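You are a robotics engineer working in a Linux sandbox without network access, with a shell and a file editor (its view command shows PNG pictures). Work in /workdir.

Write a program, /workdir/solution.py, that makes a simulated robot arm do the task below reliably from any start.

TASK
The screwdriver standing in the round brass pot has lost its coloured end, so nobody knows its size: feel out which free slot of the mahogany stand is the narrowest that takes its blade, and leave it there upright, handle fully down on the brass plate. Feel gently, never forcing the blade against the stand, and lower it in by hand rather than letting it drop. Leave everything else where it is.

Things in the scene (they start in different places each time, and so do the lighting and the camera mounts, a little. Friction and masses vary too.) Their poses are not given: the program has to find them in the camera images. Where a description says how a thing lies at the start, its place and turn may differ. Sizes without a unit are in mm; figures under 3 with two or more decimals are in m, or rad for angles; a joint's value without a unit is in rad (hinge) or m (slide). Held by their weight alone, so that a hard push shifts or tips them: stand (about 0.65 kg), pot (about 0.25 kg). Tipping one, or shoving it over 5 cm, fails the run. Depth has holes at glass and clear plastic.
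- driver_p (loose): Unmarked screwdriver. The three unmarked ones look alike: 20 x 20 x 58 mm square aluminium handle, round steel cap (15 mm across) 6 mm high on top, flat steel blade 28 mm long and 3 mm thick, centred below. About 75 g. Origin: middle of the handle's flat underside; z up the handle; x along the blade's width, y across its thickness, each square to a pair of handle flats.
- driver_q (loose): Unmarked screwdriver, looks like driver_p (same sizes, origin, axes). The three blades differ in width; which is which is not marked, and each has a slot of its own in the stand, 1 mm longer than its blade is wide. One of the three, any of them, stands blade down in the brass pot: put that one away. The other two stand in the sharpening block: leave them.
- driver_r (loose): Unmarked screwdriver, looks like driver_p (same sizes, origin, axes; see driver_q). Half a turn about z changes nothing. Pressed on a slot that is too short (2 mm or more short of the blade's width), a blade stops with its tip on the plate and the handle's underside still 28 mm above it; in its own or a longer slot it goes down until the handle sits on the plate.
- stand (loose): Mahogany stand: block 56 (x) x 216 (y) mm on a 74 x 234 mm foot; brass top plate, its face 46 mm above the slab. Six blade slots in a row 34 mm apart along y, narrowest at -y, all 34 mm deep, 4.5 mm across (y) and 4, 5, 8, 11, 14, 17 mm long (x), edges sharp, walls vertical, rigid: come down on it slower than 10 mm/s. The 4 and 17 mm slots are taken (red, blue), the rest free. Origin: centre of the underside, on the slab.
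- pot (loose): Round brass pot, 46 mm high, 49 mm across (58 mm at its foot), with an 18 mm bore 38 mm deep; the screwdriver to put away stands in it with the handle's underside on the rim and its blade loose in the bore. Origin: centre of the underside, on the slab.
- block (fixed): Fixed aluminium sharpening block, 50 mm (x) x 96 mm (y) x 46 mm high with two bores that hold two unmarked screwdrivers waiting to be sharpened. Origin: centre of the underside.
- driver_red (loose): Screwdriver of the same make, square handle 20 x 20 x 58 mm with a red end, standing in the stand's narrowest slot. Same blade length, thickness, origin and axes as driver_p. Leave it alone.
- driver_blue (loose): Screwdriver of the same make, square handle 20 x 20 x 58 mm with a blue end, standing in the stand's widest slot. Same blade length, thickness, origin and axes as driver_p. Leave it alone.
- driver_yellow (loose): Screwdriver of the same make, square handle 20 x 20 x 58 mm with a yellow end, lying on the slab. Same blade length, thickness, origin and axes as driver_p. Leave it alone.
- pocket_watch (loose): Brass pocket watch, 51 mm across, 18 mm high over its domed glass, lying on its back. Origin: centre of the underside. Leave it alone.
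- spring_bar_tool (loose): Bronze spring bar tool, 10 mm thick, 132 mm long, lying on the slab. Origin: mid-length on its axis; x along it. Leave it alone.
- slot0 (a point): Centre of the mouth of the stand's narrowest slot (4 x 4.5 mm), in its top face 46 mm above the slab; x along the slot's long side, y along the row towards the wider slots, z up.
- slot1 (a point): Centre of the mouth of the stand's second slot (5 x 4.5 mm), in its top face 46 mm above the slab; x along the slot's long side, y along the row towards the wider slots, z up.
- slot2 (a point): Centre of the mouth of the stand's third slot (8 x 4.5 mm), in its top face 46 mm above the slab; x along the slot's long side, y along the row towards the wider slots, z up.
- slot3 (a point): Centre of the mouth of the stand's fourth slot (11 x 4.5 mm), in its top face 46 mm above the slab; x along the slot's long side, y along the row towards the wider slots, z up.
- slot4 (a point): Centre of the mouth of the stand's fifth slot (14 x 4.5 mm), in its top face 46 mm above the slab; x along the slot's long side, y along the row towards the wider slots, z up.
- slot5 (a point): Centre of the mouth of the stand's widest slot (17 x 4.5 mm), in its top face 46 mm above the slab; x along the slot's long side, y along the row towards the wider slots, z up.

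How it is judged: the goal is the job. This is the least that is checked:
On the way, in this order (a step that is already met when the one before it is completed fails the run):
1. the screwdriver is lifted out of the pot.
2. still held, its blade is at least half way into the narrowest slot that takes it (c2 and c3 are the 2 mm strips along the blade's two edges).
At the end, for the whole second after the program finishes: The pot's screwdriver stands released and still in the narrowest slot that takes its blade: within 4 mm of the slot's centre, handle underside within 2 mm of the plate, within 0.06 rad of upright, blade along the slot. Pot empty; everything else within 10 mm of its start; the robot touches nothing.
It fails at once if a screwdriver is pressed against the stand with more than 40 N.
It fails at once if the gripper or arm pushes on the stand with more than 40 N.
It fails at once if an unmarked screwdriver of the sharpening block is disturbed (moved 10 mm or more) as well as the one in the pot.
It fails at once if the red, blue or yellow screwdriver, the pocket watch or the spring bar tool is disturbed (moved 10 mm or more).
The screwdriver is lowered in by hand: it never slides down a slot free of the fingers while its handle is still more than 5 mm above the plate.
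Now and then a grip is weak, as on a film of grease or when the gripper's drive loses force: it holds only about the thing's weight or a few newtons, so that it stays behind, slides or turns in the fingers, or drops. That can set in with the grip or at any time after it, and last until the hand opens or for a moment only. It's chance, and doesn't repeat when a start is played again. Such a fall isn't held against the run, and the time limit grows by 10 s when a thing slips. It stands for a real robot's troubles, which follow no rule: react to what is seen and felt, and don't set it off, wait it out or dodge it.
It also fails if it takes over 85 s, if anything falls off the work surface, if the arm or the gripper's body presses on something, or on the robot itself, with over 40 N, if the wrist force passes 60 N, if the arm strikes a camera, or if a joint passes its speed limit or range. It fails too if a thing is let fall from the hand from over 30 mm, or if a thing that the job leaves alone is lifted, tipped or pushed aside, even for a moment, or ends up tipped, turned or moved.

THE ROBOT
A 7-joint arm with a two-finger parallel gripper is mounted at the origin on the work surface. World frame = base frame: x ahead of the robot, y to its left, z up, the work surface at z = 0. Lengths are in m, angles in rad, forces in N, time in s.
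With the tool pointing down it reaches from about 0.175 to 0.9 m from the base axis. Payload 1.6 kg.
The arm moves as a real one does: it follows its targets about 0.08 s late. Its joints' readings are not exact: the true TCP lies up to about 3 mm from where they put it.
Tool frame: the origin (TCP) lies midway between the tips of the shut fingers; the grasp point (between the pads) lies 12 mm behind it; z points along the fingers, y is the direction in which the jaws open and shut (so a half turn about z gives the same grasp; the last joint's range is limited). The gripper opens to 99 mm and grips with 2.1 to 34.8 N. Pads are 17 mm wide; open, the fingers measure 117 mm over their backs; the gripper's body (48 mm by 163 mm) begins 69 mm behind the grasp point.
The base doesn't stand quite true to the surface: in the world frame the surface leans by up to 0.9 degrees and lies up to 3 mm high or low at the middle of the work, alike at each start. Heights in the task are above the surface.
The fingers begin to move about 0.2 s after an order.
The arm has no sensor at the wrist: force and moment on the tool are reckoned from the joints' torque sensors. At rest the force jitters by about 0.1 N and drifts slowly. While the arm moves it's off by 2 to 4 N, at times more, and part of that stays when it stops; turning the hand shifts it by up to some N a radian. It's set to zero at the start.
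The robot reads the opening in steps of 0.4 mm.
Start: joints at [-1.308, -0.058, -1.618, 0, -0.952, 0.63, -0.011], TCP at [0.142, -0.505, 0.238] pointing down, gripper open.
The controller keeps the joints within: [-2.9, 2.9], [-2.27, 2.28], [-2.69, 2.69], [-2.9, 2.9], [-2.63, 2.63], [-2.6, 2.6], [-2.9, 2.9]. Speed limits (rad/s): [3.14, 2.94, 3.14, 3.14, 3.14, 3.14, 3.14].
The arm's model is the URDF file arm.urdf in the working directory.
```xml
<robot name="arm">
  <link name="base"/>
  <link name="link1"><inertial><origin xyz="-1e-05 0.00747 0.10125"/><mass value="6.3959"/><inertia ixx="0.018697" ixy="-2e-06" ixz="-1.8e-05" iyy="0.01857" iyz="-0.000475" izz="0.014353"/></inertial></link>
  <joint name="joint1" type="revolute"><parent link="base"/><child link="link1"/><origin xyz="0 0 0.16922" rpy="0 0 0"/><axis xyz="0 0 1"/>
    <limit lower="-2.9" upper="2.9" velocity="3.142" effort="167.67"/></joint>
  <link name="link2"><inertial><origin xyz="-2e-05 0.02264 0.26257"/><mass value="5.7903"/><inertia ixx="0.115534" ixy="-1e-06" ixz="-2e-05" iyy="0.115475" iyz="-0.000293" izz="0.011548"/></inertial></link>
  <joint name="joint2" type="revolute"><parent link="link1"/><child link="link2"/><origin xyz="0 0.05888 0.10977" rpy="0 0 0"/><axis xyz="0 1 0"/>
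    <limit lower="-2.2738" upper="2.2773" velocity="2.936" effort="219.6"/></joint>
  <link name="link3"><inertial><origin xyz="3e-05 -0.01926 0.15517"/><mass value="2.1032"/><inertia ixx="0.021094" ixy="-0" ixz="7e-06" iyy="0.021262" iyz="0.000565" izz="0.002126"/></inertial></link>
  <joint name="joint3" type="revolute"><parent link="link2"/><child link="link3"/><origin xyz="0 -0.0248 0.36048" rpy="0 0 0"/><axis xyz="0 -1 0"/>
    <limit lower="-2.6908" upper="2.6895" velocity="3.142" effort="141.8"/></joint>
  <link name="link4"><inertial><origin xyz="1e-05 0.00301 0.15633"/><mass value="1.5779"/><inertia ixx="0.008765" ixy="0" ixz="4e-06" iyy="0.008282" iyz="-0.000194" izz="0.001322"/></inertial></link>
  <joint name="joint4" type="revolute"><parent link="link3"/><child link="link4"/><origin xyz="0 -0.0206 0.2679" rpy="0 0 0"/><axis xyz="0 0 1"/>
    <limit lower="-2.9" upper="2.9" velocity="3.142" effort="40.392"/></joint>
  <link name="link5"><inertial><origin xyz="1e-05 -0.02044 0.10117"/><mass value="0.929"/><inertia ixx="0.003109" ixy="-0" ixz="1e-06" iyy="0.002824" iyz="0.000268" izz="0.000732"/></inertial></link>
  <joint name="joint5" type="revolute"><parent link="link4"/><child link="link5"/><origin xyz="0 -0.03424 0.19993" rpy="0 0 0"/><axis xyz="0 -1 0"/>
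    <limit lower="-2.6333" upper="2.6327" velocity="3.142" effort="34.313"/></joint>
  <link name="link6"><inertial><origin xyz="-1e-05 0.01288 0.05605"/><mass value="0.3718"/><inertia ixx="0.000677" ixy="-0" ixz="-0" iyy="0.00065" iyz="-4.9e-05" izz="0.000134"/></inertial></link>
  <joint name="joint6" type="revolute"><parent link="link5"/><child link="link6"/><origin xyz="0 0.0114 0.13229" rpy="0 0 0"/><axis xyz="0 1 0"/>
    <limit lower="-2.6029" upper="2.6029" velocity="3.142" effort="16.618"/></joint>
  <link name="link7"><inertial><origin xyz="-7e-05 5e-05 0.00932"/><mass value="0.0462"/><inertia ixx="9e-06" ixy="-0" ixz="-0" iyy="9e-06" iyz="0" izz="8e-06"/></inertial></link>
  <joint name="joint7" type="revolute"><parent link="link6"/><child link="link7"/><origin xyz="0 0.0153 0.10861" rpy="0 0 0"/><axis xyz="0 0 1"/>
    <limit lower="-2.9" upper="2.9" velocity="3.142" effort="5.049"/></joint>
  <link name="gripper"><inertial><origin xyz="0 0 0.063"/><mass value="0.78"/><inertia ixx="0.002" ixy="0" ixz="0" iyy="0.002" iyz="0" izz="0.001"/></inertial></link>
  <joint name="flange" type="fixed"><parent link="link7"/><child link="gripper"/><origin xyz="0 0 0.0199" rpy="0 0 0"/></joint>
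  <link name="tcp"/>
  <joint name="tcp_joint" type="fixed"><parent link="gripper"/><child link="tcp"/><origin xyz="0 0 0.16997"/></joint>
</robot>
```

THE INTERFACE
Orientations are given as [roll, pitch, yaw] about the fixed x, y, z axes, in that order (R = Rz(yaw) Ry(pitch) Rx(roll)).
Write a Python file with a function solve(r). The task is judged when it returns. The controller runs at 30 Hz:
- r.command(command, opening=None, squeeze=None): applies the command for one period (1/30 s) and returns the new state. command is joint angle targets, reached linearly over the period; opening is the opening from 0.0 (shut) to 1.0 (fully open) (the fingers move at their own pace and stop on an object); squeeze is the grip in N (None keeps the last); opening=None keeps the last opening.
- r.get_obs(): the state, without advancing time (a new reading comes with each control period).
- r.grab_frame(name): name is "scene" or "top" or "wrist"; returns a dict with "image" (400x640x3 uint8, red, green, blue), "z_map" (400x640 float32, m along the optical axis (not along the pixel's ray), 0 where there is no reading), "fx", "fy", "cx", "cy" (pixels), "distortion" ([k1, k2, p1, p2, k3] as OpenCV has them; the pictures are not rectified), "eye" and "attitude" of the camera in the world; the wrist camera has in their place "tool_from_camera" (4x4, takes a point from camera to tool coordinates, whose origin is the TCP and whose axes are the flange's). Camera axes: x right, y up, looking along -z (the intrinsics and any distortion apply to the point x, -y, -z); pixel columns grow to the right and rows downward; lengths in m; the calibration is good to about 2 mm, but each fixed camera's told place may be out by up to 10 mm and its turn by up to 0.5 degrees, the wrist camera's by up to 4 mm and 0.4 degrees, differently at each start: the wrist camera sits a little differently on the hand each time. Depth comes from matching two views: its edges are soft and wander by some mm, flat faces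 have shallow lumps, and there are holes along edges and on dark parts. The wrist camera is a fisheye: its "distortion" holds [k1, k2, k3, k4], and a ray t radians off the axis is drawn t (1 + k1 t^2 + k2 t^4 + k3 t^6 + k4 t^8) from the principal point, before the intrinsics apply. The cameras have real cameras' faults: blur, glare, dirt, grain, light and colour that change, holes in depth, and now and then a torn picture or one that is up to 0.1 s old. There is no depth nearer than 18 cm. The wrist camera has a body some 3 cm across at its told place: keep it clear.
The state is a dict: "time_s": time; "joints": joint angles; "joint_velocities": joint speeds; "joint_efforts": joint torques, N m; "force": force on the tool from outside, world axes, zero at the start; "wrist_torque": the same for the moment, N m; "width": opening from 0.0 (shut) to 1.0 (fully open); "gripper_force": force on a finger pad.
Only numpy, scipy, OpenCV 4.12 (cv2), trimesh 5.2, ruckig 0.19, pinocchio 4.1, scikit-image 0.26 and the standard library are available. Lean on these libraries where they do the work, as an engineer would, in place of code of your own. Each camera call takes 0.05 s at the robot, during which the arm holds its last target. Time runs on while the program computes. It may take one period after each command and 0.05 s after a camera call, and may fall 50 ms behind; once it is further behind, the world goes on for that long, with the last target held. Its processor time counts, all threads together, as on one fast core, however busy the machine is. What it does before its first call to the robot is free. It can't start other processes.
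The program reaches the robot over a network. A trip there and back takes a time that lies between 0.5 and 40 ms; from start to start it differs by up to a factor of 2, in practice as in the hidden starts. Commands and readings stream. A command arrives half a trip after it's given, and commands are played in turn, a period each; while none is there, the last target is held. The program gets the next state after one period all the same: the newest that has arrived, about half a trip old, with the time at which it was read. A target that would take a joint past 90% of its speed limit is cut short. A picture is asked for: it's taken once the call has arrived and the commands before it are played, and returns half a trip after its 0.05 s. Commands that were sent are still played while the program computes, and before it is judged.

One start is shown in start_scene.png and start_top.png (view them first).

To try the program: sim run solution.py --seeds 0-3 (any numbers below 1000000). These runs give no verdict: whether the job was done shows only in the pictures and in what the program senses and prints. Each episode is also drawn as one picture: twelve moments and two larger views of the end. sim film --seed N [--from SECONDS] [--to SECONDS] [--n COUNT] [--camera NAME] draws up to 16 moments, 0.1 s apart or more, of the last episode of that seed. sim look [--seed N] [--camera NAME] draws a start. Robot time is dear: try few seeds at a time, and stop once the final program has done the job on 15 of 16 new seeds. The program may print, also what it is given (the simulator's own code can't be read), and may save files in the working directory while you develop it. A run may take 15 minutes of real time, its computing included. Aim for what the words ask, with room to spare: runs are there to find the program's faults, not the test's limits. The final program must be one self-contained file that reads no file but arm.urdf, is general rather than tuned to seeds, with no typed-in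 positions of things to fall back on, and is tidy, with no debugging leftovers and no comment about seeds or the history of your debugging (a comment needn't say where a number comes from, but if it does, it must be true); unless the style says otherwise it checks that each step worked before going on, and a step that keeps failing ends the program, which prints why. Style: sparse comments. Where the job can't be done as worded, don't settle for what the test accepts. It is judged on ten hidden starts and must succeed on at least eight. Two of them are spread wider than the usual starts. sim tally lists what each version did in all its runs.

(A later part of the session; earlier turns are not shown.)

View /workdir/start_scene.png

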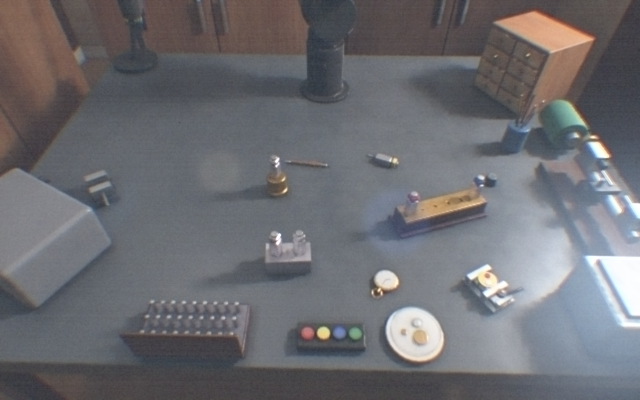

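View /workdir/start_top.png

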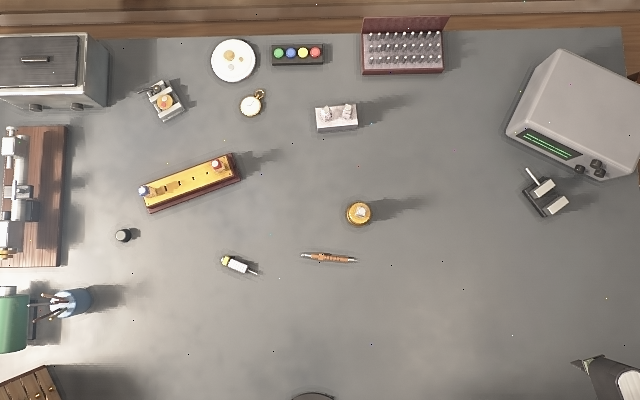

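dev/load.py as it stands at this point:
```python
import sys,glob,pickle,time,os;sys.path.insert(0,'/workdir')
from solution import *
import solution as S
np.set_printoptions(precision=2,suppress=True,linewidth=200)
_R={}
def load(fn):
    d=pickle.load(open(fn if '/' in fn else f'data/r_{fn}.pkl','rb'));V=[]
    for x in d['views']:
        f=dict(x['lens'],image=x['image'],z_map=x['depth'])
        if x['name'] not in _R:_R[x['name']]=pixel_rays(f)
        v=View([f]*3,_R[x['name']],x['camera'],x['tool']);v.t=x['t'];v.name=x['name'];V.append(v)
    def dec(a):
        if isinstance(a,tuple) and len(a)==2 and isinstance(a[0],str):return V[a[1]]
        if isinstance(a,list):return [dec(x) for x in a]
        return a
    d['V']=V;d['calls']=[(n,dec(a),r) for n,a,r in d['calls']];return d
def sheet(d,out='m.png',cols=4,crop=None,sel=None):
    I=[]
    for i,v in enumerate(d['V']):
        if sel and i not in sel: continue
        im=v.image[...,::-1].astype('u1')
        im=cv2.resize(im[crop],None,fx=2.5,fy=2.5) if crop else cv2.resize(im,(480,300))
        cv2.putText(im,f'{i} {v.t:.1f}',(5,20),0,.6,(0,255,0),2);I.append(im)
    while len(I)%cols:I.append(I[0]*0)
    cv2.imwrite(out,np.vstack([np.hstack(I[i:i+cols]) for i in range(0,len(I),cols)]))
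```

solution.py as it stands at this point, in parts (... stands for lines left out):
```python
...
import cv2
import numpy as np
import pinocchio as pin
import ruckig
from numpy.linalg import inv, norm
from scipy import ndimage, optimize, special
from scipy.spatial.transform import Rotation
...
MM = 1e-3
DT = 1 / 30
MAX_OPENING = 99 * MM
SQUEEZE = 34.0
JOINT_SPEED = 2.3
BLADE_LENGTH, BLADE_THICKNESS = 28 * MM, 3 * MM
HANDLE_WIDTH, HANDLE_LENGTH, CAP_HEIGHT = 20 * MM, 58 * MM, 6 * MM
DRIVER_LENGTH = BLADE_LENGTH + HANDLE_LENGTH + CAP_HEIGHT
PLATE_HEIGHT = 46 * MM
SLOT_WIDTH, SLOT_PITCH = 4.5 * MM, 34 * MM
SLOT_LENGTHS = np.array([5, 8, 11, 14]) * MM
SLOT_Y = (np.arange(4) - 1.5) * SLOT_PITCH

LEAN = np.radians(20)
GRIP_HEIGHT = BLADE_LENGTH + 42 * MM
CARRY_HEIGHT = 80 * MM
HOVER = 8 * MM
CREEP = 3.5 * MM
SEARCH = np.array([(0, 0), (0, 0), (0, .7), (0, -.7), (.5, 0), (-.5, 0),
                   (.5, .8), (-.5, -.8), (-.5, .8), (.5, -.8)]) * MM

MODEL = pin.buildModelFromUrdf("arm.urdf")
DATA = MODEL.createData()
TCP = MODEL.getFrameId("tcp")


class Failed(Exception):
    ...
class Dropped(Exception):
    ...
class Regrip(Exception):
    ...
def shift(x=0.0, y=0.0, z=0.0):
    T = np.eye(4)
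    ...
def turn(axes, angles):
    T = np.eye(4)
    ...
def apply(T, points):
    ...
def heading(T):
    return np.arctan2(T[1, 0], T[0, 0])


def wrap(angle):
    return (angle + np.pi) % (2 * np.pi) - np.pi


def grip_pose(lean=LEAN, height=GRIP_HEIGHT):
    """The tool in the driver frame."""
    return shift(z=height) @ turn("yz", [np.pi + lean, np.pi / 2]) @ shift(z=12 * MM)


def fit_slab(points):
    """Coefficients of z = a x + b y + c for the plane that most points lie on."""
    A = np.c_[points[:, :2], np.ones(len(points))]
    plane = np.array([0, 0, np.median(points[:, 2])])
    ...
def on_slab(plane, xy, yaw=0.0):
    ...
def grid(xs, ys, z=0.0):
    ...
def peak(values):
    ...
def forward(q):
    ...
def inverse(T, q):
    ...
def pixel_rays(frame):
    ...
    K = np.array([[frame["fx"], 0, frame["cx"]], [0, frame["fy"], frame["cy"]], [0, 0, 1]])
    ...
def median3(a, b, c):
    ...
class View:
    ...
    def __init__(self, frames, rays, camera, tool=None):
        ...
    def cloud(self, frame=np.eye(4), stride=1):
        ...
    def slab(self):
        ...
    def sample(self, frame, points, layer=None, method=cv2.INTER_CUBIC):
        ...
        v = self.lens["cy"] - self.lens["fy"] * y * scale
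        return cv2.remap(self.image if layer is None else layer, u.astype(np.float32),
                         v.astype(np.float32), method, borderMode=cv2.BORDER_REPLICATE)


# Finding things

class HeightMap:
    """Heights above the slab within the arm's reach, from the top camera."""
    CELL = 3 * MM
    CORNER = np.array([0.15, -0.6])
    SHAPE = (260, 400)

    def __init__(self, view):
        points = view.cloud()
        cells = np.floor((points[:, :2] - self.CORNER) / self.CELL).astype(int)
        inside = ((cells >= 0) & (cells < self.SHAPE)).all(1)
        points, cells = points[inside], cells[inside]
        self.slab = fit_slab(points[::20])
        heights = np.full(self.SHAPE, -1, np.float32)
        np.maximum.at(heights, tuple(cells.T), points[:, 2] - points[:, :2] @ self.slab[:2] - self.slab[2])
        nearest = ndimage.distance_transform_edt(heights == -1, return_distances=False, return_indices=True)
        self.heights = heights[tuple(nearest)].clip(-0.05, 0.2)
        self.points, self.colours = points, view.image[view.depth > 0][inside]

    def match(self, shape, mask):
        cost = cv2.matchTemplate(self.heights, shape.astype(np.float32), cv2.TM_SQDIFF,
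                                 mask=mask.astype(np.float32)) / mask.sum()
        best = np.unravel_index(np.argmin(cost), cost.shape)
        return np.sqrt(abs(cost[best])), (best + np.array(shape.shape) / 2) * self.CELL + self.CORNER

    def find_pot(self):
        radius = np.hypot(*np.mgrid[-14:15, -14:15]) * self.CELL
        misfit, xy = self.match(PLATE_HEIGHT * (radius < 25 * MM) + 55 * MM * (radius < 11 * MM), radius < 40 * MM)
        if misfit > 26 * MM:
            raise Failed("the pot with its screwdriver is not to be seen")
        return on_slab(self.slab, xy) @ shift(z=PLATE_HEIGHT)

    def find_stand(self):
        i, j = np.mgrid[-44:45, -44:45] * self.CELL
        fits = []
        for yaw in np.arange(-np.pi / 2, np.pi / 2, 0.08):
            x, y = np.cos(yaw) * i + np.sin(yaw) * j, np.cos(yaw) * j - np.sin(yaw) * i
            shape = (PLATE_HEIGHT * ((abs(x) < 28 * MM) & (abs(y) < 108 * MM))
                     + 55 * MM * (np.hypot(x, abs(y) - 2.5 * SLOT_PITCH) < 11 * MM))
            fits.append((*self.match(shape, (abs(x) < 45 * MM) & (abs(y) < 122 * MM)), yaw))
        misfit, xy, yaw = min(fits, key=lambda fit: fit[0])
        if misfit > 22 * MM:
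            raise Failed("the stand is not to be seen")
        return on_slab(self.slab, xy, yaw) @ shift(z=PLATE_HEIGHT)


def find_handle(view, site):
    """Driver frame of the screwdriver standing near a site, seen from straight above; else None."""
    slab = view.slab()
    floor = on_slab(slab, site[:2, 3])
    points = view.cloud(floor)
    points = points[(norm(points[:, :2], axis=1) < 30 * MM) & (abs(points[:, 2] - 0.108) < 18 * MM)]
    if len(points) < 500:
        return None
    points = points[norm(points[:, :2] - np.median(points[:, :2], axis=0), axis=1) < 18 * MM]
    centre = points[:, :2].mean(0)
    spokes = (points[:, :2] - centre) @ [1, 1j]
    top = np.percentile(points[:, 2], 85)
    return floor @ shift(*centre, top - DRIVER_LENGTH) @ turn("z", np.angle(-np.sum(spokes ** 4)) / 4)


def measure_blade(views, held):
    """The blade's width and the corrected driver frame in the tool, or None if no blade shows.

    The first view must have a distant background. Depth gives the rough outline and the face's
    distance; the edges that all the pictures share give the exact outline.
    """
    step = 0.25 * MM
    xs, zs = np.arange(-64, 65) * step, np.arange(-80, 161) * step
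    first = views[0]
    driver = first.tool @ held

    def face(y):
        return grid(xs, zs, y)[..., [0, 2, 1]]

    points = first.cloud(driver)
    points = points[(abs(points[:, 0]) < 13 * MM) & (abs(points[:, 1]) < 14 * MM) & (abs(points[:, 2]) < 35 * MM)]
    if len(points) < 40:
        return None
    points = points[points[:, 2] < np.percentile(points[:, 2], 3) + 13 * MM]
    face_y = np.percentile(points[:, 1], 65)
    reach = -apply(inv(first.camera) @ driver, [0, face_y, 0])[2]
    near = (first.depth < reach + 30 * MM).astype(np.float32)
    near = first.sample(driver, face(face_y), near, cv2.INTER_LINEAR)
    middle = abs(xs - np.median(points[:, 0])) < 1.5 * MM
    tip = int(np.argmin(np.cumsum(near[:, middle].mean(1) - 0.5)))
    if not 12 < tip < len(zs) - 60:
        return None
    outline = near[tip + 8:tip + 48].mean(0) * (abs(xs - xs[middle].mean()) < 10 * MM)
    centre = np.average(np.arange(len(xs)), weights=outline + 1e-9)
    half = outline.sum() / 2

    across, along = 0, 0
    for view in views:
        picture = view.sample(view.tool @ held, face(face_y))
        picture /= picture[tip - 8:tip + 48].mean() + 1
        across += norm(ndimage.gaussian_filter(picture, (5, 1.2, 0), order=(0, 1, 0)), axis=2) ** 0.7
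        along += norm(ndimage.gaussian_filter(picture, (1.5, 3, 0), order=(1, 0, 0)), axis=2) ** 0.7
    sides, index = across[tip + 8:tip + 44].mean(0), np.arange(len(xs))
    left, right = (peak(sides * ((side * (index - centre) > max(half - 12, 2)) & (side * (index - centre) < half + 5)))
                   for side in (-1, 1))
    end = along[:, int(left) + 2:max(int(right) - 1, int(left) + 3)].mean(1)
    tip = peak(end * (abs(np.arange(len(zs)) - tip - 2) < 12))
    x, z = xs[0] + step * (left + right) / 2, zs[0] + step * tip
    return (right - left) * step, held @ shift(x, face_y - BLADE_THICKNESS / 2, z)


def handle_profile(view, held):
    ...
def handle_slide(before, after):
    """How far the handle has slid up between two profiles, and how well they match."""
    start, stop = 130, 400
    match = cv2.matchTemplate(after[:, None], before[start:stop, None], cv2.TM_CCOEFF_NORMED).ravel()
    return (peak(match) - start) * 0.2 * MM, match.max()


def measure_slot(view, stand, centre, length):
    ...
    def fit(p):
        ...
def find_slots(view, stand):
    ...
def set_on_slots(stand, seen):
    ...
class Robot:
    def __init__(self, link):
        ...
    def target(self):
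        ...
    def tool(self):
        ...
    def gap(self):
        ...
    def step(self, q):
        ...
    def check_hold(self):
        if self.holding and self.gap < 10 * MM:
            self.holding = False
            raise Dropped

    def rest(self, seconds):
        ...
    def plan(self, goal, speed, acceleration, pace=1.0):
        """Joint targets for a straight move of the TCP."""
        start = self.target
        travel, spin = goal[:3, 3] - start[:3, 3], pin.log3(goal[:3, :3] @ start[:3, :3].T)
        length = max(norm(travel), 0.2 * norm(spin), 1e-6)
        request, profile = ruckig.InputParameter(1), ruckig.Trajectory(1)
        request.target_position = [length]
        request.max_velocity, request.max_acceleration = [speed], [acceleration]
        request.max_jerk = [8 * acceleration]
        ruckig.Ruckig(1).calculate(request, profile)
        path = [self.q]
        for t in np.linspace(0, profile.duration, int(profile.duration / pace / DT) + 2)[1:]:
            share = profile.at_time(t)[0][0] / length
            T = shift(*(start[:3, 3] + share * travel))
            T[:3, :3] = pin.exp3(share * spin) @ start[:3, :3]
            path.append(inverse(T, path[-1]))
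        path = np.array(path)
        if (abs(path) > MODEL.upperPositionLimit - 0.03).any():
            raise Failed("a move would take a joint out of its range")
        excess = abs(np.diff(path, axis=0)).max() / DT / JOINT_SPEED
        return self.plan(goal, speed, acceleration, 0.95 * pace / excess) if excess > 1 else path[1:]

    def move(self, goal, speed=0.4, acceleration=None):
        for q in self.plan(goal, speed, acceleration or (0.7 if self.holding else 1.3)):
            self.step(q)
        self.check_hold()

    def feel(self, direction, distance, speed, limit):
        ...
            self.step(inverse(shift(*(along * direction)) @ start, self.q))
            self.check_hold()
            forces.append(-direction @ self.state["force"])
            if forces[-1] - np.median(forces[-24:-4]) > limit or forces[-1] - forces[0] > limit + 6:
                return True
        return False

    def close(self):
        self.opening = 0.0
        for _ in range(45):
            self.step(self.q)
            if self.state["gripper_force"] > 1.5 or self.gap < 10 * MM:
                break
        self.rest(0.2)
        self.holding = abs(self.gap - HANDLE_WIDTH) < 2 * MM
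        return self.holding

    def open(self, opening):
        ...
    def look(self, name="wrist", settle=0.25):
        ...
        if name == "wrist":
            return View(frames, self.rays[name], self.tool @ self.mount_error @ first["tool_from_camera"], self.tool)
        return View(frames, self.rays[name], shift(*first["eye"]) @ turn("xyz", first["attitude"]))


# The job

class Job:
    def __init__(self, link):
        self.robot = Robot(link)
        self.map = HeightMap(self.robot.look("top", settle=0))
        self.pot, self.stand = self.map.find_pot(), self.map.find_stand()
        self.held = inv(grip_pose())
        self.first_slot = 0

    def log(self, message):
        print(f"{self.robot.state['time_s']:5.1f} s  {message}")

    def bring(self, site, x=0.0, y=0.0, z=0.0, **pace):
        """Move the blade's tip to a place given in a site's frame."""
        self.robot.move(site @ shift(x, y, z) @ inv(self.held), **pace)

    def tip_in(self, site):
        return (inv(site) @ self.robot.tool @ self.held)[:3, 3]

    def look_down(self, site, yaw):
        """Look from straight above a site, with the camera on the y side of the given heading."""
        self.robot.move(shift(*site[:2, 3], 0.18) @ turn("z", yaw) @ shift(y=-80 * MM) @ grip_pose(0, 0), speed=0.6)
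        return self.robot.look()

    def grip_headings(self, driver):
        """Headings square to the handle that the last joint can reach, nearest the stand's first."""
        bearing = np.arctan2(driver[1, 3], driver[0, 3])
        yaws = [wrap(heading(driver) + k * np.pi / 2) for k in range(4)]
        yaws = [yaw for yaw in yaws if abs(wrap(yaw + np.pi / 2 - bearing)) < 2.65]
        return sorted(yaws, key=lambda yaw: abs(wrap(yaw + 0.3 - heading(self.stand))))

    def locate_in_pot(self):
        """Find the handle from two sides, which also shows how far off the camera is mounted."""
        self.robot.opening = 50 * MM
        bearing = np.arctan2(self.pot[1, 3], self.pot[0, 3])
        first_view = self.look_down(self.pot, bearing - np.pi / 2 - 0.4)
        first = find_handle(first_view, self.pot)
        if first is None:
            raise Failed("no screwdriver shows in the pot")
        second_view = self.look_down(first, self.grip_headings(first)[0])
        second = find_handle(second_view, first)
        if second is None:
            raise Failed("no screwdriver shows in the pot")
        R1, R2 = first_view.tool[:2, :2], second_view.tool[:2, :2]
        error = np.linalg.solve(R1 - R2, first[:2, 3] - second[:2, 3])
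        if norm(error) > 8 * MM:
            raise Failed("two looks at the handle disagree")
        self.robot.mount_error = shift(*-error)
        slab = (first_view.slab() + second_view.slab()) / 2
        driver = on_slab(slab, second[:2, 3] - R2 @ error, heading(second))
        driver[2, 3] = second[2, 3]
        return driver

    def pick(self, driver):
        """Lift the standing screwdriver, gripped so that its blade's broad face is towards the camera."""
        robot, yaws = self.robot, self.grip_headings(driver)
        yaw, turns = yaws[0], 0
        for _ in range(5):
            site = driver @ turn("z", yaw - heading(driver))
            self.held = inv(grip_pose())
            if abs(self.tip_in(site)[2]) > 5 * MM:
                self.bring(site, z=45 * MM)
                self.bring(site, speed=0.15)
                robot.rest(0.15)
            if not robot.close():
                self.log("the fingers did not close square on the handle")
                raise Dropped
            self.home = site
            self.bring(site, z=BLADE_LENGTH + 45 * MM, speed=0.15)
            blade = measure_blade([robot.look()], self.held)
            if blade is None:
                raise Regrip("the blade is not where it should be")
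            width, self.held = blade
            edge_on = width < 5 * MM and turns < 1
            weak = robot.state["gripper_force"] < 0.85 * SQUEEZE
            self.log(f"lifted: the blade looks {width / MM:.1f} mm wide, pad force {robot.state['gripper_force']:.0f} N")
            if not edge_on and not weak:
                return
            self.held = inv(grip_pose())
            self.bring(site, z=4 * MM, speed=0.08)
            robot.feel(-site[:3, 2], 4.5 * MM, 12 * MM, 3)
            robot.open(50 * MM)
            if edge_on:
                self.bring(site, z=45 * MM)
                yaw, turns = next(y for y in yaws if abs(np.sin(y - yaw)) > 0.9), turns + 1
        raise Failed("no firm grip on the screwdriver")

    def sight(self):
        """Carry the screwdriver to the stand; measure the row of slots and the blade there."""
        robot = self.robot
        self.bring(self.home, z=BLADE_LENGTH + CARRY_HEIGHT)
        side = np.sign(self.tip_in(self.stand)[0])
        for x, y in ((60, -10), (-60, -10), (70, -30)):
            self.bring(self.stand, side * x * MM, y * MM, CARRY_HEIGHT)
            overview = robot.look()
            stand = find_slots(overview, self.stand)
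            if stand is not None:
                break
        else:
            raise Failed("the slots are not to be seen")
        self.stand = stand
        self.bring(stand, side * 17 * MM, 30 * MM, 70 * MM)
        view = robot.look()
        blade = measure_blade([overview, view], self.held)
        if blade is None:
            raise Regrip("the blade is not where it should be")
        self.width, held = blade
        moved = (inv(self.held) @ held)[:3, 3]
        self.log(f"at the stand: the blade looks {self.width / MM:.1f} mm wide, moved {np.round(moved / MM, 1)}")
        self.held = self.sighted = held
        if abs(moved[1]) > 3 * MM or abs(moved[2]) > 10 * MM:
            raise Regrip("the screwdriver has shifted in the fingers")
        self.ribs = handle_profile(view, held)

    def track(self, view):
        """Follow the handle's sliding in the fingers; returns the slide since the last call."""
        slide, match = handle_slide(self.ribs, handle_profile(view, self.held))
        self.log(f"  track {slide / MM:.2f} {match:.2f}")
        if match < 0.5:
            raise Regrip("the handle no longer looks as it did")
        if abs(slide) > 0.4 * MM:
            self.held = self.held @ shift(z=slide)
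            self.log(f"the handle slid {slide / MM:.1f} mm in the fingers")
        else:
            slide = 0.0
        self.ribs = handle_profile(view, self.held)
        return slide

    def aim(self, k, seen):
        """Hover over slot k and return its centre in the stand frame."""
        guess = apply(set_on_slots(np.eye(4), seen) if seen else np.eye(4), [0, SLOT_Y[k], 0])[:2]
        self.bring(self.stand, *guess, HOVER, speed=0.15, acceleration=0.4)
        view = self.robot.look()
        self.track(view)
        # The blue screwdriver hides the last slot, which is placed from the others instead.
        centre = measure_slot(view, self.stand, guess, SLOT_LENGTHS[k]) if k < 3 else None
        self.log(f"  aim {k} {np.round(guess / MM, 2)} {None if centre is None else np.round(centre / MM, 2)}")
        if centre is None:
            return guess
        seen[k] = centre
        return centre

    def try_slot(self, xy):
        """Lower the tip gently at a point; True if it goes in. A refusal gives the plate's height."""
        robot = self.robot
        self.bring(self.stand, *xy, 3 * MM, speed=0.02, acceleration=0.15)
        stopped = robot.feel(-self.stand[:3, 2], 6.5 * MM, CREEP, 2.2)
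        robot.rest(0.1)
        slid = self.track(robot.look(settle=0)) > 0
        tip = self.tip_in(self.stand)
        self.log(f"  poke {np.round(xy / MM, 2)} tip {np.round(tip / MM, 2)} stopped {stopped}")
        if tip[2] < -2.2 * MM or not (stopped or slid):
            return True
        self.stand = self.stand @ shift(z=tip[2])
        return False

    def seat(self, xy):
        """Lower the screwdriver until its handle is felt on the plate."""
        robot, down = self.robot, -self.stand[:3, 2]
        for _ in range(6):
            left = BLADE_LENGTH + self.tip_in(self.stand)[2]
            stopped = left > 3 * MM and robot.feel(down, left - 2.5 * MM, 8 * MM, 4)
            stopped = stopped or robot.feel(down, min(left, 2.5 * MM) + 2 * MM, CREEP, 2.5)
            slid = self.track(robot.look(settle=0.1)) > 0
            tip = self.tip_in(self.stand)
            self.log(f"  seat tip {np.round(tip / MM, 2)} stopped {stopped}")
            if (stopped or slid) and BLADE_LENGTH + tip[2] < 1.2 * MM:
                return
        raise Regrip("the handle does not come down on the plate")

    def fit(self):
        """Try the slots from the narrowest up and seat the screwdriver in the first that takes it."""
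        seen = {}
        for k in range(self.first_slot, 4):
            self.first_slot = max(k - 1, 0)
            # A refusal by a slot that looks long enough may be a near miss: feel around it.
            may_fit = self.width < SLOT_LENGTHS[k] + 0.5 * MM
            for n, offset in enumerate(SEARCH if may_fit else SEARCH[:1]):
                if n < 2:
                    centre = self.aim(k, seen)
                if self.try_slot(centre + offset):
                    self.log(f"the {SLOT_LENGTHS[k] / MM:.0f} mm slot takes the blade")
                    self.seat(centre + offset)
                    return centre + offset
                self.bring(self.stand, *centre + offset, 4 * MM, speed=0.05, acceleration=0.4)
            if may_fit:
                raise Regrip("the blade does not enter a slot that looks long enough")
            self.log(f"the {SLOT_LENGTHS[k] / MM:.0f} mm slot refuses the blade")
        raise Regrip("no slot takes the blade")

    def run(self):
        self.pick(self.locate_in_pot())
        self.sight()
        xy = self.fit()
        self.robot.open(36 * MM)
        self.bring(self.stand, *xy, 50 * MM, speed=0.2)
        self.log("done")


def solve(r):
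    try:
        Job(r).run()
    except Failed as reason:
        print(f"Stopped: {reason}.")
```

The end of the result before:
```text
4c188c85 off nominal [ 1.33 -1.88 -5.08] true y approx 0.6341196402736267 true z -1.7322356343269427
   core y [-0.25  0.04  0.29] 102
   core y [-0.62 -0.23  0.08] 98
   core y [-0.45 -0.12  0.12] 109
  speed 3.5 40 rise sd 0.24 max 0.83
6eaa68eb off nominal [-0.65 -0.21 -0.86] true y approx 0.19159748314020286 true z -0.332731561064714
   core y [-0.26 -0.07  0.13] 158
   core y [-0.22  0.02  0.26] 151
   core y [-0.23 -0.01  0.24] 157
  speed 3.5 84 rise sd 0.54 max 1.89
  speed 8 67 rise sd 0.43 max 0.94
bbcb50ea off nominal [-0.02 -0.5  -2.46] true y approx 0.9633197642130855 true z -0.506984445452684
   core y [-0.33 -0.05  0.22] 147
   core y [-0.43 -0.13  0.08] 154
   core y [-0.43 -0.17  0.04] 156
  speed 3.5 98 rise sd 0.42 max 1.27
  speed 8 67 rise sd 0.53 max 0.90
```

```bash
cd /workdir; python - <<'E'
s=open('solution.py').read()
def rep(a,b,c=1):
    global s
    assert s.count(a)>=1,a
    s=s.replace(a,b) if c==0 else s.replace(a,b,c)
def between(a,b,new):
    global s
    i=s.index(a);j=s.index(b,i);s=s[:i]+new+s[j:]
rep("CARRY_HEIGHT = 80 * MM","CARRY_HEIGHT = 92 * MM")
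rep("CREEP = 3.5 * MM\n","CREEP = 3.5 * MM\nTOUCH = 2.5\n")
rep('''def grip_pose(lean=LEAN, height=GRIP_HEIGHT):
    """The tool in the driver frame."""
    return shift(z=height) @ turn("yz", [np.pi + lean, np.pi / 2]) @ shift(z=12 * MM)
''','''def bearing(T):
    return np.arctan2(T[1, 3], T[0, 3])


def twist(tool):
    """How far the hand is turned about the vertical from the middle of its last joint's range."""
    return wrap(np.arctan2(-tool[0, 1], tool[1, 1]) - bearing(tool))


def grip_pose(lean=LEAN, height=GRIP_HEIGHT):
    """The tool in the driver frame."""
    return shift(z=height) @ turn("yz", [np.pi + lean, np.pi / 2]) @ shift(z=12 * MM)


def box_points(xs, ys, zs):
    return np.stack(np.meshgrid(xs, ys, zs), -1).reshape(-1, 3) * MM


# The gripper's body and the wrist camera, in the tool frame.
HAND = np.r_[box_points([-24, 0, 24], np.linspace(-82, 82, 17), [-81, -105, -130, -160]),
             box_points([-103, -85, -67, -45], [-15, 5, 25], [-131, -149, -167])]
''')
between('class HeightMap:','    def match(self','''class HeightMap:
    """Heights above the slab within the arm's reach, from the top camera."""
    CELL = 3 * MM
    CORNER = np.array([0.15, -0.6])
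    SHAPE = (260, 400)

    def __init__(self, view):
        points = view.cloud()
        cells = self.cells(points)
        inside = ((cells >= 0) & (cells < self.SHAPE)).all(1)
        points, cells = points[inside], cells[inside]
        self.slab = fit_slab(points[::20])
        heights = np.full(self.SHAPE, -1, np.float32)
        np.maximum.at(heights, tuple(cells.T), self.above_slab(points))
        nearest = ndimage.distance_transform_edt(heights == -1, return_distances=False, return_indices=True)
        self.heights = heights[tuple(nearest)].clip(-0.05, 0.2)

    def cells(self, points):
        return np.floor((points[:, :2] - self.CORNER) / self.CELL).astype(int)

    def above_slab(self, points):
        return points[:, 2] - points[:, :2] @ self.slab[:2] - self.slab[2]

    def clearance(self, points):
        """Least height of points over anything that stands within about a centimetre of them."""
        cells = self.cells(points).clip(0, np.array(self.SHAPE) - 1)
        return (self.above_slab(points) - cv2.dilate(self.heights, np.ones((7, 7)))[tuple(cells.T)]).min()

    def find_newcomer(self, before, near):
        """Frame on the slab under the screwdriver that has appeared near a point since an earlier map."""
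        rise = (self.heights - cv2.dilate(before.heights, np.ones((3, 3)))).clip(0, 20 * MM)
        rise[cv2.dilate(self.heights, np.ones((15, 15))) > 0.14] = 0
        places = (np.moveaxis(np.indices(self.SHAPE), 0, -1) + 0.5) * self.CELL + self.CORNER
        rise = cv2.GaussianBlur(rise, (0, 0), 3.5) * (norm(places - near, axis=2) < 0.3)
        if rise.max() < 4.5 * MM:
            raise Failed("the fallen screwdriver is not to be seen")
        return on_slab(self.slab, places[np.unravel_index(rise.argmax(), self.SHAPE)])

''')
between('def find_handle(','def measure_blade(','''def find_handle(view, site):
    """Driver frame of the screwdriver standing near a site, seen from straight above; else None."""
    floor = on_slab(view.slab(), site[:2, 3])
    points = view.cloud(floor)
    points = points[abs(points[:, 2] - 0.108) < 16 * MM]
    centre = np.zeros(2)
    for radius in (36 * MM, 20 * MM, 18 * MM):
        top = points[norm(points[:, :2] - centre, axis=1) < radius]
        if len(top) < 400:
            return None
        centre = top[:, :2].mean(0)
    yaw = np.angle(-np.sum(((top[:, :2] - centre) @ [1, 1j]) ** 4)) / 4
    return floor @ shift(*centre, np.percentile(top[:, 2], 85) - DRIVER_LENGTH) @ turn("z", yaw)


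def find_bore(view, driver):
    """Offset of the pot's centre from the screwdriver standing in it, in the driver frame."""
    points = view.cloud(driver)
    rim = points[(abs(points[:, 2] - BLADE_LENGTH) < 4 * MM) & (norm(points[:, :2], axis=1) < 33 * MM)]
    if len(rim) < 500:
        return np.zeros(2)
    centre = np.array(cv2.minAreaRect(rim[:, :2].astype(np.float32))[0])
    return centre if norm(centre) < 7 * MM else np.zeros(2)


def find_lying(view, site):
    """Driver frame, y upwards, of a screwdriver lying near a site on the slab or on the plate; else None."""
    floor = on_slab(view.slab(), site[:2, 3])
    points = view.cloud(floor)
    points = points[(abs(points[:, :2]) < 89 * MM).all(1)]
    heights = np.full((180, 180), -1, np.float32)
    np.maximum.at(heights, tuple((points[:, 1::-1] / MM + 90).astype(int).T), points[:, 2])
    heights = np.where(heights == -1, cv2.dilate(heights, np.ones((3, 3))), heights)
    disc, found = cv2.getStructuringElement(cv2.MORPH_ELLIPSE, (11, 11)), []
    for support in (0, PLATE_HEIGHT):
        band = ((heights > support + 15 * MM) & (heights < support + 34 * MM)).astype(np.uint8)
        band = cv2.morphologyEx(cv2.medianBlur(band, 5), cv2.MORPH_OPEN, disc)
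        for outline in cv2.findContours(band, cv2.RETR_EXTERNAL, cv2.CHAIN_APPROX_NONE)[0]:
            centre, size, angle = cv2.minAreaRect(outline)
            if 15 < min(size) < 29 and 48 < max(size) < 76:
                yaw = np.radians(angle) + (size[0] < size[1]) * np.pi / 2
                found.append(((np.array(centre) - 89.5) * MM, yaw))
    if not found:
        return None
    centre, yaw = min(found, key=lambda blob: norm(blob[0]))
    middle = floor @ shift(*centre) @ turn("z", yaw)
    x, y, z = view.cloud(middle).T
    top = np.median(z[(abs(x) < 15 * MM) & (abs(y) < 6 * MM)])
    blade = (abs(y) < 5 * MM) & (abs(z - top + 8 * MM) < 7 * MM) & (abs(abs(x) - 46 * MM) < 9 * MM)
    if np.sign(x[blade]).sum() < 0:
        middle = middle @ turn("z", np.pi)
    return (middle @ shift(BLADE_LENGTH + HANDLE_LENGTH / 2 + 2 * MM, 0, top - HANDLE_WIDTH / 2)
            @ turn("xz", [np.pi / 2, -np.pi / 2]))


''')
between('    step = 0.25 * MM\n    xs, zs','    across, along = 0, 0','''    step = 0.25 * MM
    xs, zs = np.arange(-64, 65) * step, np.arange(-140, 161) * step
    first = views[0]
    driver = first.tool @ held
    points = first.cloud(driver)
    points = points[(abs(points[:, 0]) < 12 * MM) & (abs(points[:, 1]) < 16 * MM) & (abs(points[:, 2]) < 35 * MM)]
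    if len(points) < 40:
        return None
    face_x = np.median(points[points[:, 2] < np.percentile(points[:, 2], 3) + 15 * MM, 0])
    middle = abs(xs - face_x) < 1.5 * MM
    face_y = BLADE_THICKNESS / 2
    near = (first.depth < 35 * MM - apply(inv(first.camera) @ driver, [0, 0, 0])[2]).astype(np.float32)

    def face(y):
        return grid(xs, zs, y)[..., [0, 2, 1]]

    for _ in range(3):
        shape = first.sample(driver, face(face_y), near, cv2.INTER_LINEAR)
        tip = int(np.argmin(np.cumsum(shape[:, middle].mean(1) - 0.5)))
        core = (abs(points[:, 0] - face_x) < 1.5 * MM) & (abs(points[:, 2] - zs[tip] - 9 * MM) < 5 * MM)
        if not 12 < tip < len(zs) - 60 or core.sum() < 8:
            return None
        settled, face_y = face_y, np.median(points[core, 1])
    face_y = settled
    outline = shape[tip + 8:tip + 48].mean(0) * (abs(xs - face_x) < 10 * MM)
    centre = np.average(np.arange(len(xs)), weights=outline + 1e-9)
    half = outline.sum() / 2

''')
rep('''    return (peak(match) - start) * 0.2 * MM, match.max()''','''    best = peak(match - 0.1 * (abs(np.arange(len(match)) - start) > 15))
    return (best - start) * 0.2 * MM, match[round(best)]''')
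between('        travel, spin = goal','        request, profile','''        travel = goal[:3, 3] - start[:3, 3]
        yaw = twist(goal) + bearing(goal) - twist(start) - bearing(start)
        tilt = pin.log3(start[:3, :3].T @ pin.exp3(np.array([0, 0, -yaw])) @ goal[:3, :3])
        length = max(norm(travel), 0.2 * np.hypot(yaw, norm(tilt)), 1e-6)
''')
rep("T[:3, :3] = pin.exp3(share * spin) @ start[:3, :3]","T[:3, :3] = pin.exp3(np.array([0, 0, share * yaw])) @ start[:3, :3] @ pin.exp3(share * tilt)")
between('    def move(self','    def close(self','''    def can_reach(self, goal):
        try:
            self.plan(goal, 0.6, 1.3)
        except Failed:
            return False
        return True

    def move(self, goal, speed=0.4, acceleration=None):
        for q in self.plan(goal, speed, acceleration or (0.7 if self.holding else 1.3)):
            self.step(q)
        self.check_hold()

    def rise_to(self, height):
        if height > self.target[2, 3]:
            self.move(shift(z=height - self.target[2, 3]) @ self.target, speed=0.2)

    def feel(self, site, distance, speed, limit):
        """Creep down a site's z axis; True if an upward force rose by the limit and stopped the hand.

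        The reading wanders as the arm moves, so it is compared with its recent past.
        """
        up, start = site[:3, 2], self.target
        forces = [up @ self.state["force"]] * 10
        for along in [*np.arange(speed * DT, distance, speed * DT), *[distance] * 6]:
            self.step(inverse(shift(*(-along * up)) @ start, self.q))
            self.check_hold()
            forces.append(up @ self.state["force"])
            if forces[-1] - np.median(forces[-24:-4]) > limit or forces[-1] - forces[0] > limit + 6:
                self.q = inverse(shift(*(up * (up @ (self.tool - self.target)[:3, 3]))) @ self.target, self.q)
                return True
        return False

''')
s=s[:s.index('# The job')]+'''# The job

class Job:
    def __init__(self, link):
        self.robot = Robot(link)
        self.map = HeightMap(self.robot.look("top", settle=0))
        self.map_error = np.eye(4)
        self.pot = None  # the driver frame of a screwdriver standing in the middle of the pot
        self.stand = self.map.find_stand()
        self.held = inv(grip_pose())  # the driver frame in the tool
        self.width = self.ribs = None
        self.slid = 0.0
        self.first_slot = 0

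    def log(self, message):
        print(f"{self.robot.state['time_s']:5.1f} s  {message}")

    def bring(self, site, x=0.0, y=0.0, z=0.0, **pace):
        """Move the blade's tip to a place given in a site's frame."""
        self.robot.move(site @ shift(x, y, z) @ inv(self.held), **pace)

    def tip_in(self, site):
        return (inv(site) @ self.robot.tool @ self.held)[:3, 3]

    def rise_clear(self):
        tip = (self.robot.target @ self.held)[2, 3]
        self.robot.rise_to(self.robot.target[2, 3] - tip + self.stand[2, 3] + CARRY_HEIGHT)

    def hand_clears(self, tool):
        return self.map.clearance(apply(self.map_error @ tool, HAND)) > 5 * MM

    def look_down(self, site, yaw=None, height=0.18):
        """Look from straight above a site, with the camera on the y side of the given heading."""
        yaw = bearing(site) - np.pi / 2 if yaw is None else yaw
        self.robot.move(shift(*site[:2, 3], height) @ turn("z", yaw) @ shift(y=-76 * MM) @ grip_pose(0, 0), speed=0.6)
        return self.robot.look()

    def square_to(self, driver, yaw):
        """The driver frame's quarter turns that the last joint can reach, nearest a heading first."""
        sites = [driver @ turn("z", k * np.pi / 2) for k in range(4)]
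        return sorted((site for site in sites if abs(twist(site @ grip_pose())) < 2.6),
                      key=lambda site: abs(wrap(heading(site) - yaw)))

    # At the pot

    def locate_in_pot(self):
        """Find the handle from two sides, which also shows how far off the camera is mounted."""
        self.robot.opening = 50 * MM
        mapped = self.map.find_pot()
        for _ in range(3):
            first_view = self.look_down(mapped, bearing(mapped) - np.pi / 2 - 0.4)
            first = find_handle(first_view, mapped)
            if first is None:
                continue
            second_view = self.look_down(first, heading(self.square_to(first, heading(self.stand))[0]))
            second = find_handle(second_view, first)
            if second is None:
                continue
            R1, R2 = first_view.tool[:2, :2], second_view.tool[:2, :2]
            error = np.linalg.solve(R1 - R2, first[:2, 3] - second[:2, 3])
            if norm(error) < 9 * MM:
                break
        else:
            raise Failed("the screwdriver in the pot can't be made out")
        self.robot.mount_error = shift(*-error)
        slab = (first_view.slab() + second_view.slab()) / 2
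        driver = on_slab(slab, second[:2, 3] - R2 @ error, heading(second))
        driver[2, 3] = second[2, 3]
        self.pot = driver @ shift(*find_bore(second_view, second))
        self.map_error = shift(*(mapped @ shift(z=-PLATE_HEIGHT) - on_slab(slab, self.pot[:2, 3]))[:3, 3])
        self.stand = inv(self.map_error) @ self.stand
        return driver

    def pick(self, driver):
        """Lift a standing screwdriver, firmly gripped and with its blade's broad face to the camera."""
        robot, widths, side = self.robot, [5 * MM, 5 * MM], 0
        site = self.square_to(driver, heading(self.stand))[0]
        for tries_left in range(4, -1, -1):
            self.held = inv(grip_pose())
            if abs(self.tip_in(site)[2]) > 20 * MM:
                self.bring(site, z=45 * MM)
            self.bring(site, speed=0.15)
            robot.rest(0.15)
            if not robot.close():
                raise Dropped("the fingers did not close square on the handle")
            self.bring(site, z=BLADE_LENGTH + 45 * MM, speed=0.15)
            blade = measure_blade([robot.look()], self.held)
            if blade is None:
                raise Regrip("the blade is not where it should be")
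            widths[side], held = blade
            edge_on = widths[side] < min(widths[1 - side], 5 * MM)
            self.log(f"lifted; the blade looks {widths[side] / MM:.1f} mm wide")
            if not edge_on:
                self.accept(held)
                if robot.state["gripper_force"] > 0.85 * SQUEEZE or tries_left < 2:
                    return
                self.log("the grip has lost force")
            site = self.put_back()
            if edge_on:
                self.bring(site, z=45 * MM)
                site = next(other for other in self.square_to(site, heading(self.stand))
                            if abs(np.sin(heading(other) - heading(site))) > 0.9)
                side = 1 - side
        raise Failed("the blade's broad face does not show")

    def accept(self, held):
        """Take over a measured driver frame; one far from the planned grip means a slip."""
        x, y, z = (grip_pose() @ held)[:3, 3]
        self.held, self.slid = held, z
        if abs(y) > 4 * MM:
            self.held = held @ turn("x", np.arctan2(y, GRIP_HEIGHT - z))
            raise Regrip("the screwdriver has turned in the fingers")
        if abs(z) > 10 * MM:
            raise Regrip("the screwdriver has slid in the fingers")

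    def put_back(self, yaw=None):
        """Stand the held screwdriver in the pot and let go; returns where it stands."""
        robot = self.robot
        yaw = heading(robot.target @ self.held) if yaw is None else yaw
        pot = self.pot @ turn("z", yaw - heading(self.pot))
        if norm(self.tip_in(pot)[:2]) > 12 * MM:
            self.rise_clear()
            self.bring(pot, z=self.tip_in(pot)[2])
        for y in np.array([0, 4, -4, 8, -8]) * MM:
            self.bring(pot, 0, y, BLADE_LENGTH + 7 * MM, speed=0.15)
            robot.rest(0.1)
            if not robot.feel(pot, 16 * MM, 15 * MM, 3.5):
                robot.feel(pot, 14 * MM, 30 * MM, 5) or robot.feel(pot, 11 * MM, 10 * MM, 2)
                tip = self.tip_in(pot)
                if tip[2] < 14 * MM:
                    robot.open(50 * MM)
                    return pot @ shift(*tip[:2])
            self.bring(pot, 0, y, BLADE_LENGTH + 7 * MM, speed=0.1)
        raise Failed("the blade does not go back into the pot")

    # After a fall

    def find_standing(self, site):
        """Back off with the hand open and look for the screwdriver standing at a site."""
        self.robot.open(50 * MM)
        self.robot.rise_to(0.18)
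        return find_handle(self.look_down(site, np.clip(twist(self.robot.target), -2, 2) + bearing(site) - np.pi / 2), site)

    def recover(self):
        """Find the screwdriver that has left the fingers and have it stand again; returns its frame."""
        robot = self.robot
        lost_at = (robot.tool @ self.held)[:2, 3]
        if norm(lost_at - self.pot[:2, 3]) < 40 * MM and (driver := self.find_standing(self.pot)) is not None:
            return driver
        robot.open(50 * MM)
        robot.rise_to(0.2)
        robot.move(turn("z", -1.15) @ shift(0.36, 0, 0.25) @ turn("z", -np.pi / 2) @ grip_pose(0, 0), speed=0.7)
        now = HeightMap(robot.look("top", settle=0.1))
        if now.heights_near(self.map_error @ self.pot) > 80 * MM and (driver := self.find_standing(self.pot)) is not None:
            return driver
        site = inv(self.map_error) @ now.find_newcomer(self.map, lost_at)
        view = self.look_down(site, height=0.21)
        if now.heights_near(self.map_error @ site) > 90 * MM and (driver := find_handle(view, site)) is not None:
            if abs(apply(inv(self.stand), driver[:3, 3])[1]) < 2 * SLOT_PITCH:
                return driver
        lying = find_lying(view, site)
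        if lying is None:
            raise Failed("the fallen screwdriver lies where it can't be made out")
        self.stand_up(lying)
        driver = self.find_standing(self.pot)
        if driver is None:
            raise Dropped("the screwdriver did not stay in the pot")
        return driver

    def stand_up(self, lying):
        """Grip a lying screwdriver aslant and stand it in the pot."""
        robot, floor = self.robot, lying @ turn("x", -np.pi / 2)
        for slant, flip in [(slant, flip) for slant in np.radians([35, 45, 25]) for flip in (0, np.pi)]:
            reach = 12 * MM * np.cos(slant) + 8.5 * MM * np.sin(slant)
            grip = (shift(y=reach + 2 * MM - HANDLE_WIDTH / 2)
                    @ grip_pose(np.pi / 2 - slant, BLADE_LENGTH + 32 * MM) @ turn("z", flip))
            tool = lying @ grip
            if abs(twist(tool)) < 2.5 and self.hand_clears(tool) and robot.can_reach(shift(z=0.12) @ tool):
                break
        else:
            raise Failed("there is no room to grip the fallen screwdriver")
        self.held = inv(grip)
        robot.opening = 34 * MM
        robot.move(shift(z=0.2 - tool[2, 3]) @ tool, speed=0.6)
        robot.move(shift(z=26 * MM) @ tool, speed=0.25)
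        robot.rest(0.1)
        # The finger tips find the surface that it lies on.
        if robot.feel(floor, 20 * MM, 25 * MM, 6):
            raise Failed("something is in the way of the fallen screwdriver")
        robot.feel(floor, 14 * MM, 8 * MM, 3)
        robot.move(shift(z=2 * MM) @ robot.target, speed=0.05)
        if not robot.close():
            raise Dropped("the fingers missed the fallen screwdriver")
        robot.rise_to(0.2)
        upright = [self.pot @ turn("z", k * np.pi / 8) for k in range(16)]
        for pot in sorted(upright, key=lambda pot: abs(twist(pot @ grip) - twist(tool) / 2)):
            if self.hand_clears(pot @ grip) and robot.can_reach(pot @ shift(z=0.12) @ grip):
                break
        else:
            raise Failed("there is no room to stand the screwdriver in the pot")
        self.bring(pot, z=0.12)
        self.put_back()

    # At the stand

    def sight(self):
        """Carry the screwdriver to the stand; measure the row of slots and the blade there."""
        robot = self.robot
        self.rise_clear()
        side = np.copysign(1, self.tip_in(self.stand)[0])
        for x, y in ((60, -10), (-60, -10), (75, -30)):
            self.bring(self.stand, side * x * MM, y * MM, CARRY_HEIGHT)
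            overview = robot.look()
            stand = find_slots(overview, self.stand)
            if stand is not None:
                break
        else:
            raise Failed("the slots are not to be seen")
        self.stand = stand
        # From here the blade shows against bare brass, between the first two slots.
        camera = (inv(overview.tool @ self.held) @ overview.camera)[:3, 3]
        self.bring(stand, *[side * 7 * MM, -29 * MM, 0] + camera * 70 * MM / camera[2])
        view = robot.look()
        blade = measure_blade([overview, view], self.held)
        if blade is None:
            raise Regrip("the blade is not where it should be")
        self.width = blade[0]
        self.log(f"at the stand; the blade looks {self.width / MM:.1f} mm wide") #DBG
        self.log(f"  off nominal {np.round((grip_pose() @ blade[1])[:3, 3] / MM, 2)} moved {np.round((inv(self.held) @ blade[1])[:3, 3] / MM, 2)}") #DBG
        self.accept(blade[1])
        self.ribs = handle_profile(view, self.held)

    def track(self, view):
        """Follow the handle's sliding in the fingers; True if it has been pushed up since the last look."""
        slide, match = handle_slide(self.ribs, handle_profile(view, self.held))
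        if match < 0.85 or abs(slide) > 0.15 * MM: self.log(f"  track {slide / MM:.2f} {match:.2f}") #DBG
        if match < 0.45:
            raise Regrip("the handle no longer looks as it did")
        if abs(slide) > 0.3 * MM:
            self.held, self.slid = self.held @ shift(z=slide), self.slid + slide
            self.log(f"the handle slid {slide / MM:.1f} mm in the fingers")
        if self.slid > 15 * MM:
            raise Regrip("the screwdriver has slid too far in the fingers")
        self.ribs = handle_profile(view, self.held)
        return slide > 0.5 * MM

    def lower(self, z, speed, limit=TOUCH):
        """Lower the tip to a height over the plate; True if it meets resistance on the way.

        A weak grip gives way before the force is felt, so the handle is watched too.
        """
        tip = (inv(self.stand) @ self.robot.target @ self.held)[2, 3]
        stopped = self.robot.feel(self.stand, max(tip - z, 0), speed, limit)
        return self.track(self.robot.look(settle=0.1)) or stopped

    def touch_plate(self):
        """Find the plate's exact height by touching bare brass."""
        self.bring(self.stand, 0, SLOT_Y[0] + SLOT_PITCH / 2, 25 * MM, speed=0.2)
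        self.track(self.robot.look(settle=0.1))
        self.bring(self.stand, 0, SLOT_Y[0] + SLOT_PITCH / 2, 4 * MM, speed=0.05, acceleration=0.3)
        if not any(self.lower(z * MM, CREEP) for z in (-2, -5)):
            raise Regrip("the plate is not where it should be")
        self.log(f"  plate {self.tip_in(self.stand)[2] / MM:.2f}") #DBG
        self.stand = self.stand @ shift(z=self.tip_in(self.stand)[2])
        self.bring(self.stand, *self.tip_in(self.stand)[:2], 4 * MM, speed=0.05, acceleration=0.4)

    def aim(self, k, seen):
        """Hover over slot k and return its centre in the stand frame."""
        guess = apply(set_on_slots(np.eye(4), seen) if seen else np.eye(4), [0, SLOT_Y[k], 0])[:2]
        self.bring(self.stand, *guess, HOVER, speed=0.15, acceleration=0.4)
        view = self.robot.look()
        self.track(view)
        # The blue screwdriver hides the last slot, which is placed from the others instead.
        centre = measure_slot(view, self.stand, guess, SLOT_LENGTHS[k]) if k < 3 else None
        self.log(f"  aim {k} {np.round(guess / MM, 2)} {None if centre is None else np.round(centre / MM, 2)}") #DBG
        if centre is None:
            return guess
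        seen[k] = centre
        return centre

    def enters(self, xy):
        """Lower the tip gently at a point; True if it goes in, else it is raised again."""
        self.bring(self.stand, *xy, 2.5 * MM, speed=0.02, acceleration=0.15)
        if not any(self.lower(z * MM, CREEP) for z in (-2, -5)):
            return True
        depth = self.tip_in(self.stand)[2]
        self.log(f"  poke {np.round(xy / MM, 2)} tip {np.round(self.tip_in(self.stand) / MM, 2)}") #DBG
        if abs(depth) < 1.2 * MM:
            self.stand = self.stand @ shift(z=depth)
        self.bring(self.stand, *xy, 4 * MM, speed=0.05, acceleration=0.4)
        return False

    def seat(self):
        """Lower the screwdriver until its handle is felt on the plate."""
        robot = self.robot
        for _ in range(4):
            before = robot.state["force"]
            met = self.lower(2.5 * MM - BLADE_LENGTH, 8 * MM, 4) or self.lower(-2 * MM - BLADE_LENGTH, CREEP)
            self.log(f"  seat tip {np.round(self.tip_in(self.stand) / MM, 2)} met {met} F {np.round(robot.state['force'] - before, 1)}") #DBG
            if met and abs(BLADE_LENGTH + self.tip_in(self.stand)[2]) < 1.2 * MM:
                return
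            # It binds: ease off, giving way to the side.
            push = (robot.state["force"] - before)[:2]
            robot.move(shift(*0.25 * MM * push / max(norm(push), 1), 1.5 * MM) @ robot.target, speed=0.02)
            robot.rest(0.2)
        raise Regrip("the handle does not come down on the plate")

    def fit(self):
        """Try the slots from the narrowest up and seat the screwdriver in the first that takes it."""
        seen = {}
        for k in range(self.first_slot, len(SLOT_Y)):
            self.first_slot = max(k - 1, 0)
            # A refusal by a slot that looks long enough may be a near miss, so feel around it.
            may_fit = self.width < SLOT_LENGTHS[k] + 0.8 * MM
            for n, offset in enumerate(SEARCH if may_fit else SEARCH[:1]):
                if n < 2:
                    centre = self.aim(k, seen)
                if self.enters(centre + offset):
                    self.log(f"the {SLOT_LENGTHS[k] / MM:.0f} mm slot takes the blade")
                    self.seat()
                    return
            if self.width < SLOT_LENGTHS[k]:
                raise Regrip("the blade does not enter a slot that looks long enough")
            self.log(f"the {SLOT_LENGTHS[k] / MM:.0f} mm slot refuses the blade")
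        raise Regrip("no slot takes the blade")

    def release(self):
        """Let go, back off and see that the screwdriver stands on the plate."""
        xy = self.tip_in(self.stand)[:2]
        self.robot.open(36 * MM)
        self.bring(self.stand, *xy, 60 * MM, speed=0.2)
        points = self.robot.look().cloud(self.stand @ shift(*xy))
        heights = points[norm(points[:, :2], axis=1) < 6 * MM, 2]
        if len(heights) < 50:
            self.log("released, but the camera can't confirm that it stands")
        elif abs(np.percentile(heights, 70) - HANDLE_LENGTH - CAP_HEIGHT) > 5 * MM:
            raise Dropped("the screwdriver does not stand in its slot")
        else:
            self.log(f"released; its top stands {np.percentile(heights, 70) / MM:.1f} mm over the plate")

    def run(self):
        driver, trouble = self.locate_in_pot(), None
        for _ in range(5):
            try:
                if isinstance(trouble, Regrip):
                    self.put_back()
                    driver = self.find_standing(self.pot)
                    if driver is None:
                        raise Dropped("the screwdriver did not stay in the pot")
                elif trouble:
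                    driver = self.recover()
                self.pick(driver)
                self.sight()
                self.touch_plate()
                self.fit()
                self.release()
                return
            except (Regrip, Dropped) as error:
                trouble = error
                self.log(trouble)
        raise Failed(f"too many tries; in the last, {trouble}")


def solve(r):
    try:
        Job(r).run()
    except Failed as reason:
        print(f"Stopped: {reason}.")
'''
rep("            raise Dropped\n",'            raise Dropped("the screwdriver has left the fingers")\n')
rep('''    def clearance(self''','''    def heights_near(self, site):
        i, j = self.cells(site[None, :3, 3])[0]
        return self.heights[max(i - 4, 0):i + 5, max(j - 4, 0):j + 5].max()

    def clearance(self''')
s=s.replace('heights_near','height_at')
rep('''    def put_back(self, yaw=None):''','''    def put_back(self):''')
rep('''        yaw = heading(robot.target @ self.held) if yaw is None else yaw
        pot = self.pot @ turn("z", yaw - heading(self.pot))''','''        pot = self.pot @ turn("z", heading(robot.target @ self.held) - heading(self.pot))''')
open('solution.py','w').write(s)
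E
cat > dev/t3.py <<'E'
import sys;sys.path.insert(0,'dev')
from load import *
print(twist(grip_pose()@np.eye(4)+shift(.5)-np.eye(4)))
for fn in sorted(glob.glob('data/r_*')):
    d=load(fn);print(fn)
    for n,a,r in d['calls']:
        if n=='measure_blade':
            b=measure_blade(a[0],inv(grip_pose()));print('  ',len(a[0]),b and (round(float(b[0])*1e3,2),(grip_pose()@b[1])[:3,3]*1e3))
        if n=='find_handle':
            h=find_handle(*a);print('   handle',h[:3,3]*1e3,heading(h),find_bore(a[0],h)*1e3)
E
python dev/t3.py
```

```text
1.5790046258818151
data/r_4c188c85.pkl
   handle [ 490.78 -294.78   21.71] 0.7626096587567801 [-0.38  0.74]
   handle [ 489.02 -294.72   21.07] 0.7533251579157847 [0.62 0.03]
   1 (3.27, array([  1.  ,   0.3 , -10.64]))
   1 (10.33, array([ 1.25,  0.31, -2.02]))
   2 (10.52, array([ 1.26, -0.04, -2.56]))
data/r_6eaa68eb.pkl
   handle [ 401.81 -156.26   15.  ] -0.14702234382069337 [ 0.5  -0.22]
   handle [ 400.36 -156.5    14.18] -0.20843299083381056 [-0.59 -1.45]
   1 (10.5, array([ 0.24,  0.03, -1.07]))
   2 (12.29, array([-0.65, -0.02, -0.63]))
data/r_bbcb50ea.pkl
   handle [ 472.5  -243.36   18.33] 0.6294804010305944 [-0.43 -0.5 ]
   handle [ 474.   -240.07   17.67] 0.6035951948093716 [ 0.17 -0.37]
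   1 (10.4, array([-0.08, -0.03, -2.33]))
   2 (10.48, array([-0.04, -0.01, -1.75]))
```

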